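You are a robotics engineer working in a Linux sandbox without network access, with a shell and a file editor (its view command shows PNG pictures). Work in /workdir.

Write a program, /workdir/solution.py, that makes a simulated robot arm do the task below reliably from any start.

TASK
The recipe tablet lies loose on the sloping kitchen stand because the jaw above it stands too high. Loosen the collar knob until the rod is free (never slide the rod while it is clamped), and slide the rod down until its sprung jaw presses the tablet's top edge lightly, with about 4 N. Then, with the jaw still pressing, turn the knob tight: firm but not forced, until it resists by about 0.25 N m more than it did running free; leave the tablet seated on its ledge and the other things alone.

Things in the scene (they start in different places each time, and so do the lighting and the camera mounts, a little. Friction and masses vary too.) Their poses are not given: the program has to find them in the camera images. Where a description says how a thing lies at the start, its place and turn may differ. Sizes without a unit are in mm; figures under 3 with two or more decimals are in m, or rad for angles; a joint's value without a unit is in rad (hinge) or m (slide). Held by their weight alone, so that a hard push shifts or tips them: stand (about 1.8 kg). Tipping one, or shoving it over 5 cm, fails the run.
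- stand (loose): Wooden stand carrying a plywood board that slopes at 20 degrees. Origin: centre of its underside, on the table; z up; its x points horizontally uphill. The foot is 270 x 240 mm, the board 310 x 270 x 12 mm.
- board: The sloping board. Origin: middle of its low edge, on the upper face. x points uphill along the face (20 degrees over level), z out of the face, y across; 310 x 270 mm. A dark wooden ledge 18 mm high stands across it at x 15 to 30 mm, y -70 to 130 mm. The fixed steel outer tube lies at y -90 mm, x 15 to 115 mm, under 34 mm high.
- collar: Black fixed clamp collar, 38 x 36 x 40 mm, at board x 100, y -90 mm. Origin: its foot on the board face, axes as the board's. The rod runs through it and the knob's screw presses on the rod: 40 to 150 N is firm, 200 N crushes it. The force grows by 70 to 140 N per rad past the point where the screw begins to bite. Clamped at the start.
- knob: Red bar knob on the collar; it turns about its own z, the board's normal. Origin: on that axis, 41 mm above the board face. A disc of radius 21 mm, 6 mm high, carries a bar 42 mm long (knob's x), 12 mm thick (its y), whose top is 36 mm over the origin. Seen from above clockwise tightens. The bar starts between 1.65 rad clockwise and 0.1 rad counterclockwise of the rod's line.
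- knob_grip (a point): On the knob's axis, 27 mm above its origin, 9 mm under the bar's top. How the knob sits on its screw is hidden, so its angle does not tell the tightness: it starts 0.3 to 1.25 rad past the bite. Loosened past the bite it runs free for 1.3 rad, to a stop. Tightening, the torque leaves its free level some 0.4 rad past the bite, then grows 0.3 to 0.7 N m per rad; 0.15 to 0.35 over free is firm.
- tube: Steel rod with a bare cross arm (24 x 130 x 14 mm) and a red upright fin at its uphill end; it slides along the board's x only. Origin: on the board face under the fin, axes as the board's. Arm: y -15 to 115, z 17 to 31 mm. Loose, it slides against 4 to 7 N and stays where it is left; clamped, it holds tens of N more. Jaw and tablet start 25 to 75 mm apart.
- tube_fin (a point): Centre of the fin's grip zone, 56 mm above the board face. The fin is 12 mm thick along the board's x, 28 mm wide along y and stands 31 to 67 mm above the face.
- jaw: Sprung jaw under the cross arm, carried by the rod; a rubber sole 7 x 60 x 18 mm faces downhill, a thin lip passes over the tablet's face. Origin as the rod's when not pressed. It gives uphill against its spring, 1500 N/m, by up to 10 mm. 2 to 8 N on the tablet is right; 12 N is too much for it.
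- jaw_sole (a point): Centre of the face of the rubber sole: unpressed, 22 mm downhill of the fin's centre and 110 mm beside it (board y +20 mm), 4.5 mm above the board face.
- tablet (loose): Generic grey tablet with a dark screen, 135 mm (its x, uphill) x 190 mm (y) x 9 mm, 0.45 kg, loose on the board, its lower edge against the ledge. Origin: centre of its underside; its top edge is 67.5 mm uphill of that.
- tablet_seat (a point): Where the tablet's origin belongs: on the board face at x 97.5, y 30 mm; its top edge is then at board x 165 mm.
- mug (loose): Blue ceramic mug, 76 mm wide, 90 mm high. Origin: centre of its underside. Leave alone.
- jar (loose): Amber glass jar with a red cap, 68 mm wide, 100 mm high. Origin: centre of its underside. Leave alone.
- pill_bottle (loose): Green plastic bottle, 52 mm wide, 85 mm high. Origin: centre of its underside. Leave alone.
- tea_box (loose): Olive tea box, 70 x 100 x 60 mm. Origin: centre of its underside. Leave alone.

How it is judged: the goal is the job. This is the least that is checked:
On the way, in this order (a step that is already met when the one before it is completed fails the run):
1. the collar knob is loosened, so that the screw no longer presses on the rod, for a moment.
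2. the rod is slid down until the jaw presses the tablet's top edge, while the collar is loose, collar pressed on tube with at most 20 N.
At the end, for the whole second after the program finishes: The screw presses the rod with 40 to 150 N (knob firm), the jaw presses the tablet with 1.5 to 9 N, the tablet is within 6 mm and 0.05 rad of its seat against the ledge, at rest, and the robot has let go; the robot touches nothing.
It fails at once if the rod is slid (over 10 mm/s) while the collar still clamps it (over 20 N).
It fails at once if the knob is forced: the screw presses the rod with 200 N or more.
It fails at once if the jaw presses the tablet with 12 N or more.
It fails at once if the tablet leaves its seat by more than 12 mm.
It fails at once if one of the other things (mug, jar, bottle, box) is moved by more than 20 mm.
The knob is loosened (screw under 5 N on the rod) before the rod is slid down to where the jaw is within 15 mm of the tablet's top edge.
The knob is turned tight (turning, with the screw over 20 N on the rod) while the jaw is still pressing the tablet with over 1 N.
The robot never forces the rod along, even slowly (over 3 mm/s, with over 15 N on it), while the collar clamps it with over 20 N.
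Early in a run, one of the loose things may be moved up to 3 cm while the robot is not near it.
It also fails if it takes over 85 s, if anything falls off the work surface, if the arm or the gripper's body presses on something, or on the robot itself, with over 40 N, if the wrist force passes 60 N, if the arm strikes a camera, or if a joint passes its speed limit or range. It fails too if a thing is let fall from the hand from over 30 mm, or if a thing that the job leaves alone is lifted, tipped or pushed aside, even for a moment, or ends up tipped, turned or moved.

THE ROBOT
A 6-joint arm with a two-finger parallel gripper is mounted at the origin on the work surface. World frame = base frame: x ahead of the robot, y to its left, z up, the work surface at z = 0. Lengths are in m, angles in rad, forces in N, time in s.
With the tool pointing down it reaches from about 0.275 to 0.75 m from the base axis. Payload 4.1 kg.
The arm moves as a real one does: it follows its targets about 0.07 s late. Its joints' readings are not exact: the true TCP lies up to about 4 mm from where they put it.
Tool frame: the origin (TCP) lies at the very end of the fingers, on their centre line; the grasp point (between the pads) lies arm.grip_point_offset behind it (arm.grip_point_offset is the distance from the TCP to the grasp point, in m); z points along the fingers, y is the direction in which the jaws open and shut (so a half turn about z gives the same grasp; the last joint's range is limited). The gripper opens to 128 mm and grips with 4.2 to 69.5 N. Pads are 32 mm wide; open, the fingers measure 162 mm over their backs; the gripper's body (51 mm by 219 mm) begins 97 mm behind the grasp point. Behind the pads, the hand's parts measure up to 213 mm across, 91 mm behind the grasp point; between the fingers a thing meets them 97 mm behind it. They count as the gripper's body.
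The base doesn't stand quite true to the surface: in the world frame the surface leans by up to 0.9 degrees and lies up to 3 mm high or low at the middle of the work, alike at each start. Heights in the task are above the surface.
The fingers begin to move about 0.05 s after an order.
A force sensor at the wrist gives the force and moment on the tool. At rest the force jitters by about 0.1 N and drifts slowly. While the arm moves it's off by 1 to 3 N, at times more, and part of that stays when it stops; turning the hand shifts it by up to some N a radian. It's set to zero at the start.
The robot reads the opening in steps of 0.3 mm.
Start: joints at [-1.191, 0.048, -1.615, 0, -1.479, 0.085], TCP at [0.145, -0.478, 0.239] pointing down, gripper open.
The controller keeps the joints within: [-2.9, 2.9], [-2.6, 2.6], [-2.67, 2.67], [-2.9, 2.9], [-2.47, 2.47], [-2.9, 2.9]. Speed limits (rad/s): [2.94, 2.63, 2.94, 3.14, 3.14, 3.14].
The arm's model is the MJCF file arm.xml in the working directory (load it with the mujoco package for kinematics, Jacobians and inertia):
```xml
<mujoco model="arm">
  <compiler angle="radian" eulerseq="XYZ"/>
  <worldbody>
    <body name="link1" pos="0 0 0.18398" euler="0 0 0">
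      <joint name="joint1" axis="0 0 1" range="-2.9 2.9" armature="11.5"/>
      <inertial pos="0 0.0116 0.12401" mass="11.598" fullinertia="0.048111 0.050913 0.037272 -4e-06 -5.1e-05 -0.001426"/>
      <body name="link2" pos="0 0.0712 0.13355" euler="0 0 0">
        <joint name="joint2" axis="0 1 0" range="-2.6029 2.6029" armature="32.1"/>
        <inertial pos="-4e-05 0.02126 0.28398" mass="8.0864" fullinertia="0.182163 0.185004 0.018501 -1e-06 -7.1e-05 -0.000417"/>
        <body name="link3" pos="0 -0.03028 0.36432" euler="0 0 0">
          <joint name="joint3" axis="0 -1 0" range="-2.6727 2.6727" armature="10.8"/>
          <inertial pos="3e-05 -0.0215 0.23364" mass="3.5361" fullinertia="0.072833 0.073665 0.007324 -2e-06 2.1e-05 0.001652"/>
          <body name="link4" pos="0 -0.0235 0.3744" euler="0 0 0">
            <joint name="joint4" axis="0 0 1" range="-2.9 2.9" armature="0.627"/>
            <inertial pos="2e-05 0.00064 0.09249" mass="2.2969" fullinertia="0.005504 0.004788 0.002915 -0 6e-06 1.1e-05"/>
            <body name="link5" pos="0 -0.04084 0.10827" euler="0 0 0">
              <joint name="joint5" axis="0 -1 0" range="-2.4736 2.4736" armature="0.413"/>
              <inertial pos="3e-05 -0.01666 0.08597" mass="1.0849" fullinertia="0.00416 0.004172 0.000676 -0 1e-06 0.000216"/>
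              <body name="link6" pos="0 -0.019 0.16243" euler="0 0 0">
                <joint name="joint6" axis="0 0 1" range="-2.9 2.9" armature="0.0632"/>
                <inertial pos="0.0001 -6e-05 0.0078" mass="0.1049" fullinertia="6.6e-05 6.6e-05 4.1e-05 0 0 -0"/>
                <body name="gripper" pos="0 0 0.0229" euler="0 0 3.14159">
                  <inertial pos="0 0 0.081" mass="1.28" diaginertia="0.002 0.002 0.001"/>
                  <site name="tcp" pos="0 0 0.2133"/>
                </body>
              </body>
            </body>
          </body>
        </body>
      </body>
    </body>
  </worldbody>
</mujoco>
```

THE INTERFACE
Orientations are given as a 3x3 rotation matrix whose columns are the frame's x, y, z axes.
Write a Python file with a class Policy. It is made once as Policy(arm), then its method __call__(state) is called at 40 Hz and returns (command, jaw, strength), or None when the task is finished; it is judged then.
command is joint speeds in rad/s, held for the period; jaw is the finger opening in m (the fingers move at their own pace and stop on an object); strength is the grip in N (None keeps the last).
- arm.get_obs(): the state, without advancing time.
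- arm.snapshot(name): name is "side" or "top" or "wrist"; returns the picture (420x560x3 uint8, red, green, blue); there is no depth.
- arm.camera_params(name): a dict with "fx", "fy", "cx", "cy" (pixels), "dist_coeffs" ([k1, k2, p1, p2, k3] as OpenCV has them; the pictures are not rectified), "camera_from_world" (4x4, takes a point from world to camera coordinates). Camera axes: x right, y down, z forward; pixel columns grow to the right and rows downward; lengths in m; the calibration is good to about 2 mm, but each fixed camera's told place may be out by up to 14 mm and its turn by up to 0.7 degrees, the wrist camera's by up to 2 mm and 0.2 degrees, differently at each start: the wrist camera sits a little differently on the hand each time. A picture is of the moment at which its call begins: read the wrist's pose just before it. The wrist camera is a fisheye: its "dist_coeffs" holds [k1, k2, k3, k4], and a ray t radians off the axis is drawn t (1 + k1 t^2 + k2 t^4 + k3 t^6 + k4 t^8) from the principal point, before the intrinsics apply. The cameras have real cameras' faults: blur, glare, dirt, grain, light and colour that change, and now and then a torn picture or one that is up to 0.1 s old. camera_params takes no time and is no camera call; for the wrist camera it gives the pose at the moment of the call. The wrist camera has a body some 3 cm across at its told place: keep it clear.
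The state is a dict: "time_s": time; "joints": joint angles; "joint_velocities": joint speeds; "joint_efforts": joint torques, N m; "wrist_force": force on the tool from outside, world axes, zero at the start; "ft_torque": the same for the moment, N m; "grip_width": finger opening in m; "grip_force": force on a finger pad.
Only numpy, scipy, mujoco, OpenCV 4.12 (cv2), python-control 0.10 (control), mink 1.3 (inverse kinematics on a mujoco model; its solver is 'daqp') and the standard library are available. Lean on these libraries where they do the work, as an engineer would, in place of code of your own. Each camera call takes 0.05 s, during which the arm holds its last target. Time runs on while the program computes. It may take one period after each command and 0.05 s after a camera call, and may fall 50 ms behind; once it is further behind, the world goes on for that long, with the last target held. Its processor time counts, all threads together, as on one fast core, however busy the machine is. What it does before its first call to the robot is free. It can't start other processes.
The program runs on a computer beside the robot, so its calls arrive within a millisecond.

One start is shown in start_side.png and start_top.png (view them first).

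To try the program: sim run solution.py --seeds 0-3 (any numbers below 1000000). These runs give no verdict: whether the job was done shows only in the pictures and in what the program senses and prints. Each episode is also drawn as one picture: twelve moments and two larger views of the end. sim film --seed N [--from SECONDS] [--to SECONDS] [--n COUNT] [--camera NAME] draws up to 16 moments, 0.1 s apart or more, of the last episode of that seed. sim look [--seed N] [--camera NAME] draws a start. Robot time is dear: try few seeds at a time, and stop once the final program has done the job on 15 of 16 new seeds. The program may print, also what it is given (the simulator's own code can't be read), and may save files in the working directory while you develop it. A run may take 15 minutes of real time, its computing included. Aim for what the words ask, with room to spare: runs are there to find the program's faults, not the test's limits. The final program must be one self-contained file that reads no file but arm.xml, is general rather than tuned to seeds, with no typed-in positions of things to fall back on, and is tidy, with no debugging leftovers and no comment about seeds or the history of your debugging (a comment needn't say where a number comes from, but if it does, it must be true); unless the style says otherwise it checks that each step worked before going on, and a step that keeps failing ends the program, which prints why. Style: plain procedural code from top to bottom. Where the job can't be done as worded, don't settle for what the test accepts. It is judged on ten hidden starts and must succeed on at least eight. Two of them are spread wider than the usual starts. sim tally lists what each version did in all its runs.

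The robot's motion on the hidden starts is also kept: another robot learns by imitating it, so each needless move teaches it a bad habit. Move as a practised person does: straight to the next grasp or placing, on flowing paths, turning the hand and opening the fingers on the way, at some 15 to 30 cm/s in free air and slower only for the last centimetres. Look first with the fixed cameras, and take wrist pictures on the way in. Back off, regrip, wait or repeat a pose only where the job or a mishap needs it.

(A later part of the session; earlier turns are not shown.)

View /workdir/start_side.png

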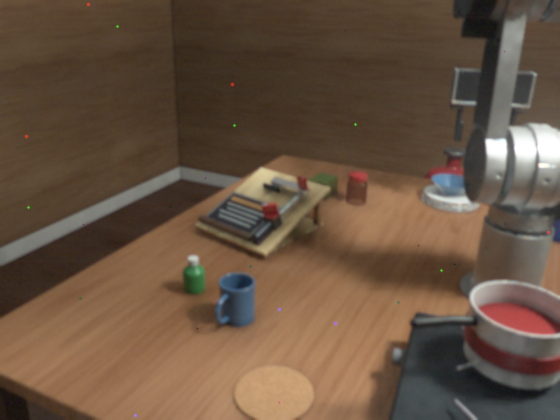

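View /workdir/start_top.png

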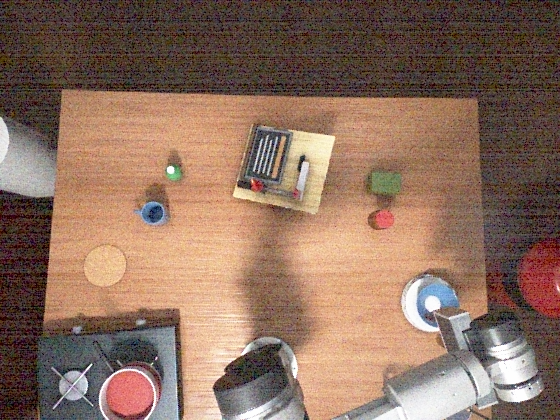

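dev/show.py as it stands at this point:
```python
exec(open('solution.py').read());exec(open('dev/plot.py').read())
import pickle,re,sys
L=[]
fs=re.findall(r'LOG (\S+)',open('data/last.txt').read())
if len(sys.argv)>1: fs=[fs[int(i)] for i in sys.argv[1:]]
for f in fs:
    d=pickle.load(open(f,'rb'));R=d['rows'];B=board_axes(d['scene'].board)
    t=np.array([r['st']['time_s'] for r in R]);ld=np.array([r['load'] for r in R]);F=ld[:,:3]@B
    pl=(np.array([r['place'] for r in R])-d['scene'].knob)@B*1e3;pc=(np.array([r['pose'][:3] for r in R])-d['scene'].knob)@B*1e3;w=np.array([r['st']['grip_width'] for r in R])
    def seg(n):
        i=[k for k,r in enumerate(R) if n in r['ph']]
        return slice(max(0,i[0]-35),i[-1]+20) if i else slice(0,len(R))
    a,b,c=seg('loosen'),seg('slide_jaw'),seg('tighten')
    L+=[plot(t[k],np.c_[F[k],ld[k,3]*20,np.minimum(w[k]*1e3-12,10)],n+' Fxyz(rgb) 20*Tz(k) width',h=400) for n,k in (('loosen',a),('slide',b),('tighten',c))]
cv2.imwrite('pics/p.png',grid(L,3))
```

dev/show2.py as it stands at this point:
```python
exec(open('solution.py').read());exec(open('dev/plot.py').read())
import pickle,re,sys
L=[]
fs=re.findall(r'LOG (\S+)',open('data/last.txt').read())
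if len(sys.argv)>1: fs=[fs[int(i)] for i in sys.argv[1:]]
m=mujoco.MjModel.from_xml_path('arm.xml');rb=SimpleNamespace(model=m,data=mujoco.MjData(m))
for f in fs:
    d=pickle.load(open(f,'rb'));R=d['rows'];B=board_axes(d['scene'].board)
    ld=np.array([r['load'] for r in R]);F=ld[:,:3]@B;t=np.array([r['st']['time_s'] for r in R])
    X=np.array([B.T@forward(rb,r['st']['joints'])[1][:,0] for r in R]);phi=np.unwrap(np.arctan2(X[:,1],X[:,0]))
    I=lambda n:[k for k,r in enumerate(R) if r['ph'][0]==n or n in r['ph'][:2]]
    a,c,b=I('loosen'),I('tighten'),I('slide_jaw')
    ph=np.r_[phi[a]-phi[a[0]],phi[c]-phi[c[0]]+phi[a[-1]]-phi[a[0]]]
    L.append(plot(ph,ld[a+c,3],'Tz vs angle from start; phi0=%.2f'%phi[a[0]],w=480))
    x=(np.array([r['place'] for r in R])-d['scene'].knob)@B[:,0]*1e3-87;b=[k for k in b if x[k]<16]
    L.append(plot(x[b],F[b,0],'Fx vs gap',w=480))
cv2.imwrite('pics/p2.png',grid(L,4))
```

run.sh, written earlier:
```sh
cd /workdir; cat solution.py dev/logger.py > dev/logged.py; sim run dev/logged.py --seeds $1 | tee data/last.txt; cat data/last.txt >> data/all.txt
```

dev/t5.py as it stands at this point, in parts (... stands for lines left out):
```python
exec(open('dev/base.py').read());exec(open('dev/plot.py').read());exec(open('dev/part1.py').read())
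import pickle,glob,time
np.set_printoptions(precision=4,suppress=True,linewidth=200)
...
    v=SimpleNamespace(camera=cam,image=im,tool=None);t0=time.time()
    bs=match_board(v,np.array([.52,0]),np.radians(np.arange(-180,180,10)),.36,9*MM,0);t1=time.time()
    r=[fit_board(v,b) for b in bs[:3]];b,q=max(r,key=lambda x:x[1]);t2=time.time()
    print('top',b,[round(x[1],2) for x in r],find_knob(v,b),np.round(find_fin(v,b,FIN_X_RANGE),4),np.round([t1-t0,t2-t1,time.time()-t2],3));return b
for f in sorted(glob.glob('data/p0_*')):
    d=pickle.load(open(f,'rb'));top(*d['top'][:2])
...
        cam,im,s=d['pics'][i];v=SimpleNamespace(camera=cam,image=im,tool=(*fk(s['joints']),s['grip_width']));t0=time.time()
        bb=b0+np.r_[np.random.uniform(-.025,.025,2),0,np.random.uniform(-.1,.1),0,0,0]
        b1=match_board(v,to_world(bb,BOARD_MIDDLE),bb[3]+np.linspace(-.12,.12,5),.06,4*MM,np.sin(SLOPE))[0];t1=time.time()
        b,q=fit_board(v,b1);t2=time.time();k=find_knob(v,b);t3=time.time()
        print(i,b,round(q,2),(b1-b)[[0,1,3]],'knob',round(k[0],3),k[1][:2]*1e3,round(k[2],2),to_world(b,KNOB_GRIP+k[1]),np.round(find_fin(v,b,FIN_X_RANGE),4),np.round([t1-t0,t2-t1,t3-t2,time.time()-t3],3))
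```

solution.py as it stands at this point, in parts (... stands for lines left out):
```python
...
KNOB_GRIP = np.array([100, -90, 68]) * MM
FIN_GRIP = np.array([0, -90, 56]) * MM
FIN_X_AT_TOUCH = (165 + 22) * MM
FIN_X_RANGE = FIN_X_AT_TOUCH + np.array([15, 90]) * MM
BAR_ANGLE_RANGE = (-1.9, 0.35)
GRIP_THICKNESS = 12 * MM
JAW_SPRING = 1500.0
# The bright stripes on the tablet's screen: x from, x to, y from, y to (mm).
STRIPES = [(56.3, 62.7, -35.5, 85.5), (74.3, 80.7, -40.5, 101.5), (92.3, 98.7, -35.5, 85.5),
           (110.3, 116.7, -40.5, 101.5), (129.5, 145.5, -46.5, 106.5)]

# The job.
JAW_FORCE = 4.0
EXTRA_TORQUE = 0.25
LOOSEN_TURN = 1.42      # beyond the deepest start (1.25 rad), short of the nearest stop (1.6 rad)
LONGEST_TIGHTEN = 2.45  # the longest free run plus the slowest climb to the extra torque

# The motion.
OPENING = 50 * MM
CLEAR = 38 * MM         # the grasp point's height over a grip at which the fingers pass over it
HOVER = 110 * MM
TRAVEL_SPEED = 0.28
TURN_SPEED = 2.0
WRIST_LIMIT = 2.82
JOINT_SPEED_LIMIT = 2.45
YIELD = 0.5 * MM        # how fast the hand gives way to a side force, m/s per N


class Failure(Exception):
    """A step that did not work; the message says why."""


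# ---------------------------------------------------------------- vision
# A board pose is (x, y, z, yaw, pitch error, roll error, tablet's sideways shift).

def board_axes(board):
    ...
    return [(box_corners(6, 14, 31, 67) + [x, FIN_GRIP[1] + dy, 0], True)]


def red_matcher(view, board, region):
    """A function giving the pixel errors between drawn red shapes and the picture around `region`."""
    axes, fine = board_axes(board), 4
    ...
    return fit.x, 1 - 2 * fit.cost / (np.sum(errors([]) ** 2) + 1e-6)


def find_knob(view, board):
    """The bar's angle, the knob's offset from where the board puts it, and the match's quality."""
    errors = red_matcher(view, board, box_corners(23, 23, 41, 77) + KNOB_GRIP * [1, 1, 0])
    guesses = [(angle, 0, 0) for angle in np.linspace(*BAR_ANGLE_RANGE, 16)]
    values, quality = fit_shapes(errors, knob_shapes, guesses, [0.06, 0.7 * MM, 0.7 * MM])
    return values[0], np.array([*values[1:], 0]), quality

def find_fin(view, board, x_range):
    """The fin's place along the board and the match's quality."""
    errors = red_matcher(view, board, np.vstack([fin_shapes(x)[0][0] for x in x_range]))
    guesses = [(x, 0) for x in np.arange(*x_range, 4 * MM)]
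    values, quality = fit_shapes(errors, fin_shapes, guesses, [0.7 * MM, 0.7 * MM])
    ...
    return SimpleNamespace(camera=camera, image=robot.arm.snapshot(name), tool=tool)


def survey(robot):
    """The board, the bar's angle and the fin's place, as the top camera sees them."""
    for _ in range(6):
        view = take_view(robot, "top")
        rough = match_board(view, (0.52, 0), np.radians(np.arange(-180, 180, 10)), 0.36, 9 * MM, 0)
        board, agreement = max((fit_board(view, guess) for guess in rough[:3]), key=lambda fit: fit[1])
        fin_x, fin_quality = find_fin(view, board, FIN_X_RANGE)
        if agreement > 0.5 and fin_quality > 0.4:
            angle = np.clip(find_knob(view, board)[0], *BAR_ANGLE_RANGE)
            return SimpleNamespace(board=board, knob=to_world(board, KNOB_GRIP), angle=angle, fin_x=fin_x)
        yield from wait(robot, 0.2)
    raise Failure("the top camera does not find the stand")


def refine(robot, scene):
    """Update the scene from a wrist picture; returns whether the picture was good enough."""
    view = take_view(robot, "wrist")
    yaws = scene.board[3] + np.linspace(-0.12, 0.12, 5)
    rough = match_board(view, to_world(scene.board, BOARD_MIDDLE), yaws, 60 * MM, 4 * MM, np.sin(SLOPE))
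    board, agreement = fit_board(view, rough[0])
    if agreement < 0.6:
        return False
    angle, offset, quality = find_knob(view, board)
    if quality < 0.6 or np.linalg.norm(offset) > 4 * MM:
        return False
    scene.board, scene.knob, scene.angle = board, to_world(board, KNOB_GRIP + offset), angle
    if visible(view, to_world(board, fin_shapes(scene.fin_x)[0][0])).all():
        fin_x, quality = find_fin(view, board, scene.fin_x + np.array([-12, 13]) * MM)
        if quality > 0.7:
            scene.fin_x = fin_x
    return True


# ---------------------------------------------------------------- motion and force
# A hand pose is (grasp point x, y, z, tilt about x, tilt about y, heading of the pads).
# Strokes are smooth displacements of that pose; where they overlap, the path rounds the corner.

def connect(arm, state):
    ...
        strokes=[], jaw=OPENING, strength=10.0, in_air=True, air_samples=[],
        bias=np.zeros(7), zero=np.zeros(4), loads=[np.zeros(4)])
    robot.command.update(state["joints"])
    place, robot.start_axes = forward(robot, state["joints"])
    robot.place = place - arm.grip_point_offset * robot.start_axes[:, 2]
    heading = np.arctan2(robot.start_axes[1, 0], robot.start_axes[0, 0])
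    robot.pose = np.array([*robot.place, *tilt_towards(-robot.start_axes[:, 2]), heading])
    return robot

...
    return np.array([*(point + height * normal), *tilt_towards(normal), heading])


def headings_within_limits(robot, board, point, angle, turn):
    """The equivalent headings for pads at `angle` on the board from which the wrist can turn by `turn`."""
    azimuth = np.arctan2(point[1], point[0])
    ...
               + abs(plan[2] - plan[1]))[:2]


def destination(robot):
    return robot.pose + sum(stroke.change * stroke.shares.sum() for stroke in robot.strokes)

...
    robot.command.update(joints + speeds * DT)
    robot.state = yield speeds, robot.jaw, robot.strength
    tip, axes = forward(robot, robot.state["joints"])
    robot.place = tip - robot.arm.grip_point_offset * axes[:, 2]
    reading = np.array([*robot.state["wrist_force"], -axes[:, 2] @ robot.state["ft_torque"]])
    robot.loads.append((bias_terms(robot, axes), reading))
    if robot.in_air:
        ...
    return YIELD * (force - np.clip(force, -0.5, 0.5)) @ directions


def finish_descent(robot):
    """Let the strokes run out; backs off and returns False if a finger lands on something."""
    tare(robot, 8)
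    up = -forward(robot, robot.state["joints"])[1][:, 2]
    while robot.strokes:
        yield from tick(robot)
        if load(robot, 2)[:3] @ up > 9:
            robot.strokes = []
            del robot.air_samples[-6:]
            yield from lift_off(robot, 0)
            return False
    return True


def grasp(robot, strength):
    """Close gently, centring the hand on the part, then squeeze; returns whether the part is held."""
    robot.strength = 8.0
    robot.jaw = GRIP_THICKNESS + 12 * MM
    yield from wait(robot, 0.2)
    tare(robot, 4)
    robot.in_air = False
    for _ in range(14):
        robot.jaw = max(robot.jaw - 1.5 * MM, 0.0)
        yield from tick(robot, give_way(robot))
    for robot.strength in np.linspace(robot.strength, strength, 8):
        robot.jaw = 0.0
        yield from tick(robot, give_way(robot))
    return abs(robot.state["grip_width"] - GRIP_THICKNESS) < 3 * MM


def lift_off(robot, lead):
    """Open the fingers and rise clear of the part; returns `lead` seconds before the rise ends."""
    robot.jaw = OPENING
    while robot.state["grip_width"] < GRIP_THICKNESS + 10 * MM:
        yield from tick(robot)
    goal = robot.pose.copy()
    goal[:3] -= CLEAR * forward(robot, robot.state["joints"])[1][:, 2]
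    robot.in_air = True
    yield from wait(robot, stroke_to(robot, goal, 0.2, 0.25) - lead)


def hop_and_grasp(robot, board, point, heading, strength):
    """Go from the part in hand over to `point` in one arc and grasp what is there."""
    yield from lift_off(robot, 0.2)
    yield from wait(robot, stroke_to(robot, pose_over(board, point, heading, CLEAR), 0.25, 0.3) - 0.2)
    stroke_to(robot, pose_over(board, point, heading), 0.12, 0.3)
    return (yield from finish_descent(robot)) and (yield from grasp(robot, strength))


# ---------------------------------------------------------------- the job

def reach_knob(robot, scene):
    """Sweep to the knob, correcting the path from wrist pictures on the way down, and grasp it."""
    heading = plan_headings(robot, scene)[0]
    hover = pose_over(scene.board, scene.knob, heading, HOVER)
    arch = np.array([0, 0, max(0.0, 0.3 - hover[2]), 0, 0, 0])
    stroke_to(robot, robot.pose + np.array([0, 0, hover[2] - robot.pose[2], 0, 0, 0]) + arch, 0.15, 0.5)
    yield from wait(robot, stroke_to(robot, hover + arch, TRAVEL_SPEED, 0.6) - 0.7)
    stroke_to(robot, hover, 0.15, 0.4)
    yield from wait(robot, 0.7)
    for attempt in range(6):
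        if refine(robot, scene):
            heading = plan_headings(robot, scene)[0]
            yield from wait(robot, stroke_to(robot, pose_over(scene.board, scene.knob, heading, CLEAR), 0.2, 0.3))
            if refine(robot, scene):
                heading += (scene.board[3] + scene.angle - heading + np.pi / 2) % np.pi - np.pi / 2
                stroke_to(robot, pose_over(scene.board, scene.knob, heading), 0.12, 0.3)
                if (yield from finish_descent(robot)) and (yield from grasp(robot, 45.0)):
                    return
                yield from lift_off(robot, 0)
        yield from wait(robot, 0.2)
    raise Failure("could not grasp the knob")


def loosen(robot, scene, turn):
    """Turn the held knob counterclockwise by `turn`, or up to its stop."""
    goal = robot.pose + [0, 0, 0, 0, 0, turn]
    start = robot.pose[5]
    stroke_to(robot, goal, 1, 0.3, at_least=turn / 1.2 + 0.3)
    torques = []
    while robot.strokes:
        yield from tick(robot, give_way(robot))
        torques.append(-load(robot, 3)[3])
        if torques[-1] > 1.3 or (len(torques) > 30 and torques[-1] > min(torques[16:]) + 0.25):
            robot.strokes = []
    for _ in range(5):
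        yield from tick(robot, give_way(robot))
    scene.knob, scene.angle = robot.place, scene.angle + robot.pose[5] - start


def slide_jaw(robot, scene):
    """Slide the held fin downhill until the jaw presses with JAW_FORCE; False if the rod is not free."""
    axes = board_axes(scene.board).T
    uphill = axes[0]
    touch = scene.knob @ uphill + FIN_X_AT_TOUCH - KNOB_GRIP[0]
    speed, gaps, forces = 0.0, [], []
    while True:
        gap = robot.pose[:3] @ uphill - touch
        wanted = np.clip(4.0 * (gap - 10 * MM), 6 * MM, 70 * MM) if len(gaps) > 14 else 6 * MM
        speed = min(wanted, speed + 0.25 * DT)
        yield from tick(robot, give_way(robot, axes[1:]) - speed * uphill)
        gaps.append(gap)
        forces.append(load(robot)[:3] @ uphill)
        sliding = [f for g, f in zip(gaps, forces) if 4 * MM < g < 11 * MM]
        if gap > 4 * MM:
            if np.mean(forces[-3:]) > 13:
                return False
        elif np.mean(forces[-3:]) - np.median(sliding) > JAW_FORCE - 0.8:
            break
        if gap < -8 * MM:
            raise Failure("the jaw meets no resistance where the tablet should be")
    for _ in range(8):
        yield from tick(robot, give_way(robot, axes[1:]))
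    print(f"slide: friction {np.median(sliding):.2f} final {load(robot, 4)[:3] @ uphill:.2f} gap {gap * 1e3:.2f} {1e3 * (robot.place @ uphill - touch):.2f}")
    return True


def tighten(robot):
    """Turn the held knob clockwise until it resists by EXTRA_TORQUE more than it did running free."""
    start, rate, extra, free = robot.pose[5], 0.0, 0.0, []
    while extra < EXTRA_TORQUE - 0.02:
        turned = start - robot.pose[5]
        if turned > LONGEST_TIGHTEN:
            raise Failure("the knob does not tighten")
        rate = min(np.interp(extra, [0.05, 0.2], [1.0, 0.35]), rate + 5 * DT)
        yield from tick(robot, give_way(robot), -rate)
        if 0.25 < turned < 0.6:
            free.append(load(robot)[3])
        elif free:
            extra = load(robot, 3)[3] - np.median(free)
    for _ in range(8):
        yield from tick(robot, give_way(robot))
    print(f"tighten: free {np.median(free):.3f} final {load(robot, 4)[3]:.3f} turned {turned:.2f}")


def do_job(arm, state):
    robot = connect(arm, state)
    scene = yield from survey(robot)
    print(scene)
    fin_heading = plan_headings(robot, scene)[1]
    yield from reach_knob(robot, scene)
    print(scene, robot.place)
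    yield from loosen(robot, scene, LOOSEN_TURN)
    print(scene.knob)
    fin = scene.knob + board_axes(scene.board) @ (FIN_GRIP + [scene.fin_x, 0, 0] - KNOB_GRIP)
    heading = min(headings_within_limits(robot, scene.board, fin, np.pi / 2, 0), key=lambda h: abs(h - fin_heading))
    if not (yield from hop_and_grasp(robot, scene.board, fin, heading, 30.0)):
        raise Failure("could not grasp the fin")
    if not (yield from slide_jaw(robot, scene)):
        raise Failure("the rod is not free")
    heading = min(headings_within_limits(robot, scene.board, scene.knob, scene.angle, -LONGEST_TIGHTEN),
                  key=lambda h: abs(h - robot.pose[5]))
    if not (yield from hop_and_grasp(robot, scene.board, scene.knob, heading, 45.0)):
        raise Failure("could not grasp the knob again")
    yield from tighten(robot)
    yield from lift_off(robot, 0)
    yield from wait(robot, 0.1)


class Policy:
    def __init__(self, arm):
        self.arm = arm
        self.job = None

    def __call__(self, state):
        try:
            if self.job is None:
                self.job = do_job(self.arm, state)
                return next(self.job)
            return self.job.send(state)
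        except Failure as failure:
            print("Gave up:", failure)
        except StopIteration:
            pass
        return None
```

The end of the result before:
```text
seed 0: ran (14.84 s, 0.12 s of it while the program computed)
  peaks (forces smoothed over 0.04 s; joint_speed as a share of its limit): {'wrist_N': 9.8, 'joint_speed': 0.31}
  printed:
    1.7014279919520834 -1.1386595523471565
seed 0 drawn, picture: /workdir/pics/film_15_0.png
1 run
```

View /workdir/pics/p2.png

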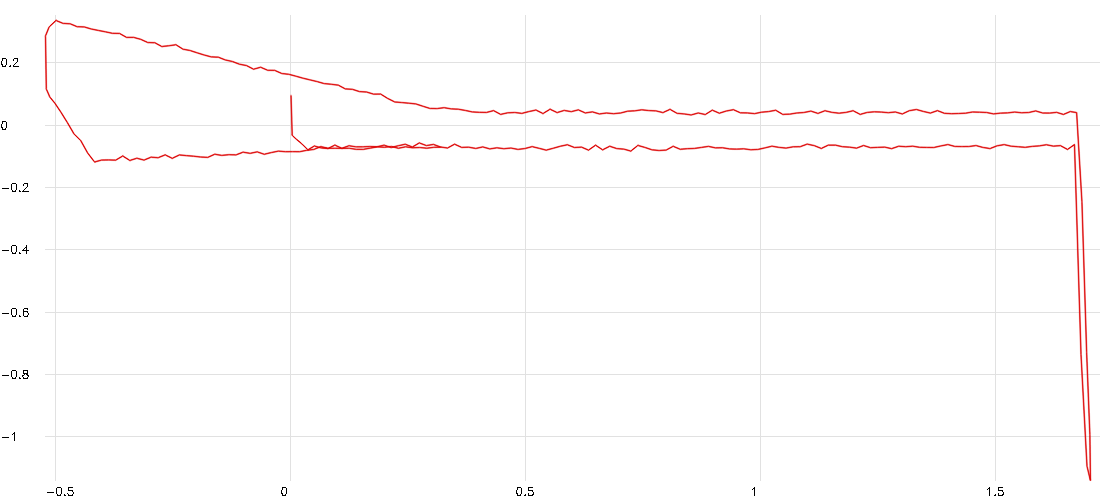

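```bash
cd /workdir; python3 - <<'E'
s=open('dev/part1.py').read()
a=s.index("# The job.");b=s.index("class Failure")
s=s[:a]+'''# The job.
JAW_FORCE = 4.0
PUSH_LIMIT = 11.0       # more than this on the fin, short of the tablet, means the rod is not free
LOOSEN_TURN = 1.5       # beyond the deepest start (1.25 rad), short of the nearest stop (1.6 rad)
LONGEST_TIGHTEN = 2.25
EXTRA_TORQUE = 0.25
MOST_EXTRA_TORQUE = 0.32
FIRM_TURN = 0.64        # this far past the bite even the softest screw (70 N per rad) is firm

# The motion.
OPENING = 50 * MM
KNOB_STRENGTH = 45.0
FIN_STRENGTH = 30.0
CLEAR = 40 * MM         # this high over the knob's grip the fingers pass over everything on the board
HOVER = 130 * MM
TRAVEL_SPEED = 0.28
TURN_SPEED = 2.0
WRIST_LIMIT = 2.82
JOINT_SPEED_LIMIT = 2.45
YIELD = 0.5 * MM        # how fast the hand gives way to a force, m/s per N


'''+s[b:]
s=s.replace('''def find_knob(view, board):''','''def find_knob(view, board, angle_range):''').replace("np.linspace(*BAR_ANGLE_RANGE, 16)","np.arange(*angle_range, 0.15)")
open('dev/part1.py','w').write(s)

s=open('dev/part2.py').read()
def rep(a,b,new):
    global s
    i=s.index(a);j=s.index(b,i) if b else len(s);s=s[:i]+new+s[j:]
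rep("def survey","# ---------------------------------------------------------------- motion",'''def survey(robot):
    """The scene (board pose, knob's grip point, bar's angle, fin's place) as the top camera sees it."""
    for _ in range(6):
        view = take_view(robot, "top")
        rough = match_board(view, (0.52, 0), np.radians(np.arange(-180, 180, 10)), 0.36, 9 * MM, 0)
        board, agreement = max((fit_board(view, guess) for guess in rough[:3]), key=lambda fit: fit[1])
        if agreement > 0.45:
            fin_x, fin_quality = find_fin(view, board, FIN_X_RANGE)
            angle = np.clip(find_knob(view, board, BAR_ANGLE_RANGE)[0], *BAR_ANGLE_RANGE)
            return SimpleNamespace(board=board, knob=to_world(board, KNOB_GRIP), angle=angle,
                                   fin_x=fin_x if fin_quality > 0.6 else None)
        yield from wait(robot, 0.2)
    raise Failure("the top camera does not find the stand")


def refine(robot, scene, angle_range):
    """Update the scene from a wrist picture; returns whether the picture was good enough."""
    view = take_view(robot, "wrist")
    yaws = scene.board[3] + np.linspace(-0.12, 0.12, 5)
    rough = match_board(view, to_world(scene.board, BOARD_MIDDLE), yaws, 60 * MM, 4 * MM, np.sin(SLOPE))
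    board, agreement = fit_board(view, rough[0])
    if agreement < 0.55:
        return False
    angle, offset, quality = find_knob(view, board, angle_range)
    if quality < 0.55 or np.linalg.norm(offset) > 4 * MM:
        return False
    scene.board, scene.knob, scene.angle = board, to_world(board, KNOB_GRIP + offset), angle
    x_range = FIN_X_RANGE if scene.fin_x is None else scene.fin_x + np.array([-12, 13]) * MM
    if visible(view, to_world(board, fin_region(x_range))).all():
        fin_x, quality = find_fin(view, board, x_range)
        if quality > 0.6:
            scene.fin_x = fin_x
    return True


''')
rep("def headings_within_limits","def destination",'''def knob_grip(scene, turn, already_turned=0.0):
    return SimpleNamespace(point=scene.knob, angle=scene.angle + already_turned, turn=turn)


def fin_grip(scene):
    fin_x = FIN_X_RANGE.mean() if scene.fin_x is None else scene.fin_x
    point = scene.knob + board_axes(scene.board) @ (FIN_GRIP + [fin_x, 0, 0] - KNOB_GRIP)
    return SimpleNamespace(point=point, angle=np.pi / 2, turn=0.0)


def choose_heading(robot, board, grips, spare=0.0):
    """A half turn gives the same grasp: the heading for the first of `grips` that keeps the wrist in
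    range (with `spare` rad in hand) and takes the least turning over all of them."""
    azimuth = np.arctan2(grips[0].point[1], grips[0].point[0])
    trial = mink.Configuration(robot.model, np.array([azimuth, 0.2, -1.7, 0, -1.3, 0]))
    neutral = azimuth + solve_joints(robot, trial, pose_over(board, grips[0].point, azimuth), 5)[5]
    options = []
    for grip in grips:
        limit = WRIST_LIMIT - (spare if grip is grips[0] else 0.0)
        options.append([heading for heading in board[3] + grip.angle + np.pi * np.arange(-3, 4)
                        if max(abs(neutral - heading), abs(neutral - heading - grip.turn)) < limit])

    def turning(headings):
        ends = [robot.pose[5]] + [heading + grip.turn for heading, grip in zip(headings, grips)]
        return sum(abs(heading - end) for heading, end in zip(headings, ends))

    return min(product(*options), key=turning)[0]


''')
rep("def finish_descent","class Policy",'''def finish_descent(robot):
    """Let the strokes run out; stops and returns False if a finger lands on something."""
    tare(robot, 8)
    while robot.strokes:
        yield from tick(robot)
        if load(robot, 2)[:3] @ robot.up > 9:
            robot.strokes, robot.in_air = [], False
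            del robot.air_samples[-6:]
            return False
    return True


def grasp(robot, strength):
    """Close gently, letting the part centre and square the hand, then squeeze; returns whether it is held."""
    robot.jaw, robot.strength = GRIP_THICKNESS + 12 * MM, 8.0
    yield from wait(robot, 0.175)
    tare(robot, 3)
    robot.in_air = False
    for _ in range(60):
        robot.jaw = max(robot.jaw - 1.2 * MM, 0.0)
        torque = load(robot, 2)[3]
        askew = robot.state["grip_width"] > GRIP_THICKNESS + MM
        if robot.jaw < GRIP_THICKNESS - 4 * MM and not askew:
            break
        yield from tick(robot, give_way(robot), 3.0 * (torque - np.clip(torque, -0.06, 0.06)) * askew)
    if abs(robot.state["grip_width"] - GRIP_THICKNESS) > 2 * MM:
        return False
    robot.jaw = 0.0
    for share in np.linspace(0.4, 1, 5):
        robot.strength = share * strength
        yield from tick(robot, give_way(robot))
    return abs(robot.state["grip_width"] - GRIP_THICKNESS) < 2 * MM


def lift_off(robot, scene, height, lead=0.0):
    """Open the fingers and rise to `height` over the knob's level; returns `lead` s before getting there."""
    robot.strokes, robot.jaw = [], OPENING
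    for _ in range(20):
        if robot.state["grip_width"] > GRIP_THICKNESS + 10 * MM:
            break
        yield from tick(robot)
    rise = max(0.0, height - (robot.pose[:3] - scene.knob) @ robot.up)
    duration = stroke_to(robot, robot.pose + [*(rise * robot.up), 0, 0, 0], 0.2, 0.25)
    yield from wait(robot, 0.2)
    robot.in_air = True
    yield from wait(robot, duration - 0.2 - lead)


# ---------------------------------------------------------------- the job

def reach_knob(robot, scene):
    """Sweep to the knob, correcting the path from two wrist pictures on the way down, and grasp it."""
    def heading(spare=0.0):
        grips = [knob_grip(scene, LOOSEN_TURN), fin_grip(scene), knob_grip(scene, -LONGEST_TIGHTEN, LOOSEN_TURN)]
        return choose_heading(robot, scene.board, grips, spare)

    def over_knob(height):
        return pose_over(scene.board, scene.knob, heading(), height)

    hover = pose_over(scene.board, scene.knob, heading(0.25), HOVER)
    yield from wait(robot, stroke_to(robot, hover, TRAVEL_SPEED, 0.55) - 0.175)
    for attempt in range(5):
        if refine(robot, scene, BAR_ANGLE_RANGE):
            yield from wait(robot, stroke_to(robot, over_knob(CLEAR + 5 * MM), 0.2, 0.3) - 0.1)
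            planned = over_knob(0)
            stroke_to(robot, planned, 0.1, 0.35)
            yield from wait(robot, 0.2)
            if refine(robot, scene, BAR_ANGLE_RANGE):
                goal = over_knob(0)
                if np.linalg.norm(goal[:3] - planned[:3]) < 15 * MM and abs(goal[5] - planned[5]) < 0.3:
                    stroke_to(robot, goal, 0.1, 0.2)
                    if (yield from finish_descent(robot)) and (yield from grasp(robot, KNOB_STRENGTH)):
                        return
            yield from lift_off(robot, scene, CLEAR)
        other_view = pose_over(scene.board, scene.knob, robot.pose[5], HOVER - 15 * MM * attempt)
        other_view[5] += np.clip(scene.board[3] + np.pi / 2 - other_view[5], -0.5, 0.5)
        yield from wait(robot, stroke_to(robot, other_view, 0.2, 0.3))
    raise Failure("could not find and grasp the knob")


def look_again(robot, scene):
    """Rise to where the wrist camera sees the whole board and measure the scene anew."""
    yield from lift_off(robot, scene, CLEAR, 0.2)
    middle = scene.knob + 60 * MM * board_axes(scene.board)[:, 0]
    lookout = pose_over(scene.board, middle, scene.board[3] + np.pi / 2, HOVER)
    yield from wait(robot, stroke_to(robot, lookout, 0.25, 0.3))
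    scene.fin_x = None
    for _ in range(4):
        yield from wait(robot, 0.15)
        if refine(robot, scene, scene.angle + np.array([-0.9, 0.9])) and scene.fin_x is not None:
            return
    raise Failure("the wrist camera does not find the knob and the fin")


def move_hold(robot, scene, name, plan, strength):
    """Let go, arc over to the first of the grips that `plan` lists and grasp it."""
    for attempt in range(3):
        if attempt or scene.fin_x is None:
            yield from look_again(robot, scene)
        grips = plan()
        goal = pose_over(scene.board, grips[0].point, choose_heading(robot, scene.board, grips))
        above = pose_over(scene.board, goal[:3], goal[5], CLEAR + (scene.knob - goal[:3]) @ robot.up)
        yield from lift_off(robot, scene, CLEAR, 0.2)
        yield from wait(robot, stroke_to(robot, above, 0.25, 0.3) - 0.2)
        stroke_to(robot, goal, 0.12, 0.3)
        if (yield from finish_descent(robot)) and (yield from grasp(robot, strength)):
            return
    raise Failure(f"could not grasp the {name}")


def settle(robot, seconds, directions=np.eye(3)):
    for _ in range(round(seconds / DT)):
        yield from tick(robot, give_way(robot, directions))


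def loosen(robot, scene, turn):
    """Turn the held knob counterclockwise by `turn`, or until it meets its stop."""
    start = robot.pose[5]
    stroke_to(robot, robot.pose + [0, 0, 0, 0, 0, turn], 1.0, 0.35, at_least=turn / 1.2 + 0.35)
    while robot.strokes:
        yield from tick(robot, give_way(robot))
        if -load(robot, 2)[3] > 0.45:
            robot.strokes = []
            stroke_to(robot, robot.pose - [0, 0, 0, 0, 0, 0.08], 1.0, 0.1)
            yield from settle(robot, 0.2)
    yield from settle(robot, 0.1)
    if abs(robot.state["grip_width"] - GRIP_THICKNESS) > 2 * MM:
        raise Failure("the knob slipped out of the fingers")
    scene.knob, scene.angle = robot.place, robot.pose[5] - scene.board[3]
    scene.angle -= np.pi * round((scene.angle - scene.last_angle - robot.pose[5] + start) / np.pi)
    print(f"Knob loosened by {robot.pose[5] - start:.2f} rad.")


def slide_jaw(robot, scene):
    """Slide the held fin downhill until the jaw presses with JAW_FORCE; returns False if the rod is not free."""
    axes = board_axes(scene.board).T
    uphill, sideways = axes[0], axes[1:]
    touch = scene.knob @ uphill + FIN_X_AT_TOUCH - KNOB_GRIP[0]
    start = robot.pose[:3] @ uphill - touch
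    gap, speed, press, sliding = start, 0.0, 0.0, []
    while press < JAW_FORCE - 0.6:
        if start - gap < 2 * MM or press > 1.0:
            wanted = 5 * MM
        else:
            wanted = np.clip(5.0 * (gap - 10 * MM), 10 * MM, 70 * MM)
        speed = min(wanted, speed + 0.25 * DT)
        yield from tick(robot, give_way(robot, sideways) - speed * uphill)
        gap, push = robot.pose[:3] @ uphill - touch, load(robot, 3)[:3] @ uphill
        if gap > 3 * MM or not sliding:
            sliding.append(push)
            if push > PUSH_LIMIT:
                return False
        else:
            press = push - np.median(sliding[-20:])
        if gap < -9 * MM:
            raise Failure("the jaw meets no resistance where the tablet should be")
    yield from settle(robot, 0.2, sideways)
    press, gap = load(robot, 4)[:3] @ uphill - np.median(sliding[-20:]), robot.place @ uphill - touch
    if not 2 < press < 8:
        raise Failure(f"the jaw presses with {press:.1f} N")
    print(f"Jaw presses with {press:.1f} N, {-gap / MM:.1f} mm past the expected touch "
          f"(the rod slid against {np.median(sliding[-20:]):.1f} N).")
    return True


def tighten(robot):
    """Turn the held knob clockwise until it resists by about EXTRA_TORQUE more than it did running free.

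    The torque rises from the bite on, and where it rises steeply EXTRA_TORQUE comes before FIRM_TURN;
    the turn then goes on towards FIRM_TURN, as far as MOST_EXTRA_TORQUE allows."""
    start = robot.state["joints"][5]
    rate, free, extra, last_slack, past_bite = 0.0, np.inf, 0.0, 0.0, 0.0
    slack, lag = 0.05, 0.11
    while True:
        rate = min(np.interp(extra, [slack, 0.2], [0.9, 0.4]), rate + 8 * DT)
        yield from tick(robot, give_way(robot), -rate)
        turned = robot.state["joints"][5] - start
        if turned > 0.15:
            free = min(free, load(robot, 5)[3])
            extra = load(robot, 3)[3] - free
        if extra < slack:
            last_slack = turned
        elif extra > 0.15:
            slope = (extra - slack) / max(turned - last_slack, 0.05)
            coming = extra + slope * rate * lag
            past_bite = coming / slope
            if coming > MOST_EXTRA_TORQUE or past_bite > 1.0 or (coming > EXTRA_TORQUE and past_bite > FIRM_TURN):
                break
        if turned > LONGEST_TIGHTEN - 0.05:
            raise Failure("the knob does not tighten")
    yield from settle(robot, 0.15)
    if past_bite < 0.3:
        raise Failure("the knob jammed before the screw was firm")
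    print(f"Knob tight: {load(robot, 3)[3] - free:.2f} N m over its free {free:.2f} N m, "
          f"{past_bite:.2f} rad past the bite, after a turn of {turned:.2f} rad.")


def do_job(arm, state):
    robot = connect(arm, state)
    scene = yield from survey(robot)
    try:
        yield from reach_knob(robot, scene)
        yield from loosen(robot, scene, LOOSEN_TURN)
        for attempt in range(3):
            if attempt:
                yield from move_hold(robot, scene, "knob", lambda: [knob_grip(scene, 0.4)], KNOB_STRENGTH)
                yield from loosen(robot, scene, 0.4)
            yield from move_hold(robot, scene, "fin",
                                 lambda: [fin_grip(scene), knob_grip(scene, -LONGEST_TIGHTEN)], FIN_STRENGTH)
            if (yield from slide_jaw(robot, scene)):
                break
        else:
            raise Failure("the rod does not come free")
        yield from move_hold(robot, scene, "knob", lambda: [knob_grip(scene, -LONGEST_TIGHTEN)], KNOB_STRENGTH)
        yield from tighten(robot)
    except Failure:
        yield from lift_off(robot, scene, CLEAR)
        raise
    yield from lift_off(robot, scene, CLEAR + 20 * MM)


''')
s=s.replace('''    scene.knob, scene.angle = robot.place, robot.pose[5] - scene.board[3]
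    scene.angle -= np.pi * round((scene.angle - scene.last_angle - robot.pose[5] + start) / np.pi)
''','''    scene.knob = robot.place
    scene.angle += robot.pose[5] - start
    scene.angle += (robot.pose[5] - scene.board[3] - scene.angle + np.pi / 2) % np.pi - np.pi / 2
''')
s=s.replace('''    robot.place = tip - robot.arm.grip_point_offset * axes[:, 2]
    reading = np.array([*robot.state["wrist_force"], -axes[:, 2] @ robot.state["ft_torque"]])''','''    robot.up = -axes[:, 2]
    robot.place = tip + robot.arm.grip_point_offset * robot.up
    reading = np.array([*robot.state["wrist_force"], robot.up @ robot.state["ft_torque"]])''')
s=s.replace('''    place, robot.start_axes = forward(robot, state["joints"])
    robot.place = place - arm.grip_point_offset * robot.start_axes[:, 2]
''','''    tip, robot.start_axes = forward(robot, state["joints"])
    robot.up = -robot.start_axes[:, 2]
    robot.place = tip + arm.grip_point_offset * robot.up
''').replace("tilt_towards(-robot.start_axes[:, 2])","tilt_towards(robot.up)")
open('dev/part2.py','w').write(s)
s=open('dev/part1.py').read()
s=s.replace("np.vstack([fin_shapes(x)[0][0] for x in x_range]))","fin_region(x_range))").replace('''def red_matcher''','''def fin_region(x_range):
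    return np.vstack([fin_shapes(x)[0][0] for x in x_range])


def red_matcher''').replace("JAW_SPRING = 1500.0\n","").replace("np.array([15, 90])","np.array([-8, 90])")
open('dev/part1.py','w').write(s)
E
cat dev/part1.py dev/part2.py > solution.py
sed -i 's/find_knob(v,b)/find_knob(v,b,BAR_ANGLE_RANGE)/' dev/views.py dev/t5.py
cat >> dev/logger.py <<'E'
_dj=do_job
def do_job(arm,state):
    yield from _dj(arm,state)
    r=_R[0];s=_LOG['scene'];print('job time %.1f'%r.state['time_s'])
    p=to_world(s.board,np.array([.17,-.07,.068]))
    yield from wait(r,stroke_to(r,pose_over(s.board,p,s.board[3]+np.pi/2,.07),.25,.3)+.2)
    take_view(r,'wrist')
E
bash dev/run.sh 1-4; python3 dev/show.py; python3 dev/show2.py
```

View /workdir/pics/p.png

View /workdir/pics/p2.png

```text
seed 1: ran (22.22 s, 0.12 s of it while the program computed)
  peaks (forces smoothed over 0.04 s; joint_speed as a share of its limit): {'wrist_N': 8.72, 'joint_speed': 0.58}
  printed:
    Knob loosened by 1.50 rad.
    Jaw presses with 3.7 N, 0.6 mm past the expected touch (the rod slid against 4.8 N).
    Knob tight: 0.31 N m over its free 0.04 N m, 0.63 rad past the bite, after a turn of 0.95 rad.
    job time 19.7
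    LOG /workdir/data/r_1799214211984525818.pkl
seed 2: ran (20.15 s, 0.1 s of it while the program computed)
  peaks (forces smoothed over 0.04 s; joint_speed as a share of its limit): {'wrist_N': 8.74, 'joint_speed': 0.66}
  printed:
    Knob loosened by 1.50 rad.
    Jaw presses with 3.9 N, 4.1 mm past the expected touch (the rod slid against 4.9 N).
    Knob tight: 0.30 N m over its free 0.05 N m, 0.64 rad past the bite, after a turn of 1.50 rad.
    job time 17.7
    LOG /workdir/data/r_1799214210288016010.pkl
seed 3: ran (20.58 s, 0.11 s of it while the program computed)
  peaks (forces smoothed over 0.04 s; joint_speed as a share of its limit): {'wrist_N': 8.71, 'joint_speed': 0.59}
  printed:
    Knob loosened by 1.50 rad.
    Jaw presses with 3.8 N, 3.3 mm past the expected touch (the rod slid against 4.6 N).
    Knob tight: 0.31 N m over its free 0.05 N m, 0.63 rad past the bite, after a turn of 0.97 rad.
    job time 18.2
    LOG /workdir/data/r_1799214210401679849.pkl
seed 4: ran (20.46 s, 0.11 s of it while the program computed)
  peaks (forces smoothed over 0.04 s; joint_speed as a share of its limit): {'wrist_N': 9.02, 'joint_speed': 0.57}
  printed:
    Knob loosened by 1.50 rad.
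    Jaw presses with 4.2 N, 3.0 mm past the expected touch (the rod slid against 4.7 N).
    Knob tight: 0.32 N m over its free 0.05 N m, 0.60 rad past the bite, after a turn of 1.35 rad.
    job time 17.9
    LOG /workdir/data/r_1799214210537862682.pkl
seed 1 drawn, picture: /workdir/pics/film_19_1.png
seed 2 drawn, picture: /workdir/pics/film_19_2.png
seed 3 drawn, picture: /workdir/pics/film_19_3.png
seed 4 drawn, picture: /workdir/pics/film_19_4.png
4 run
```

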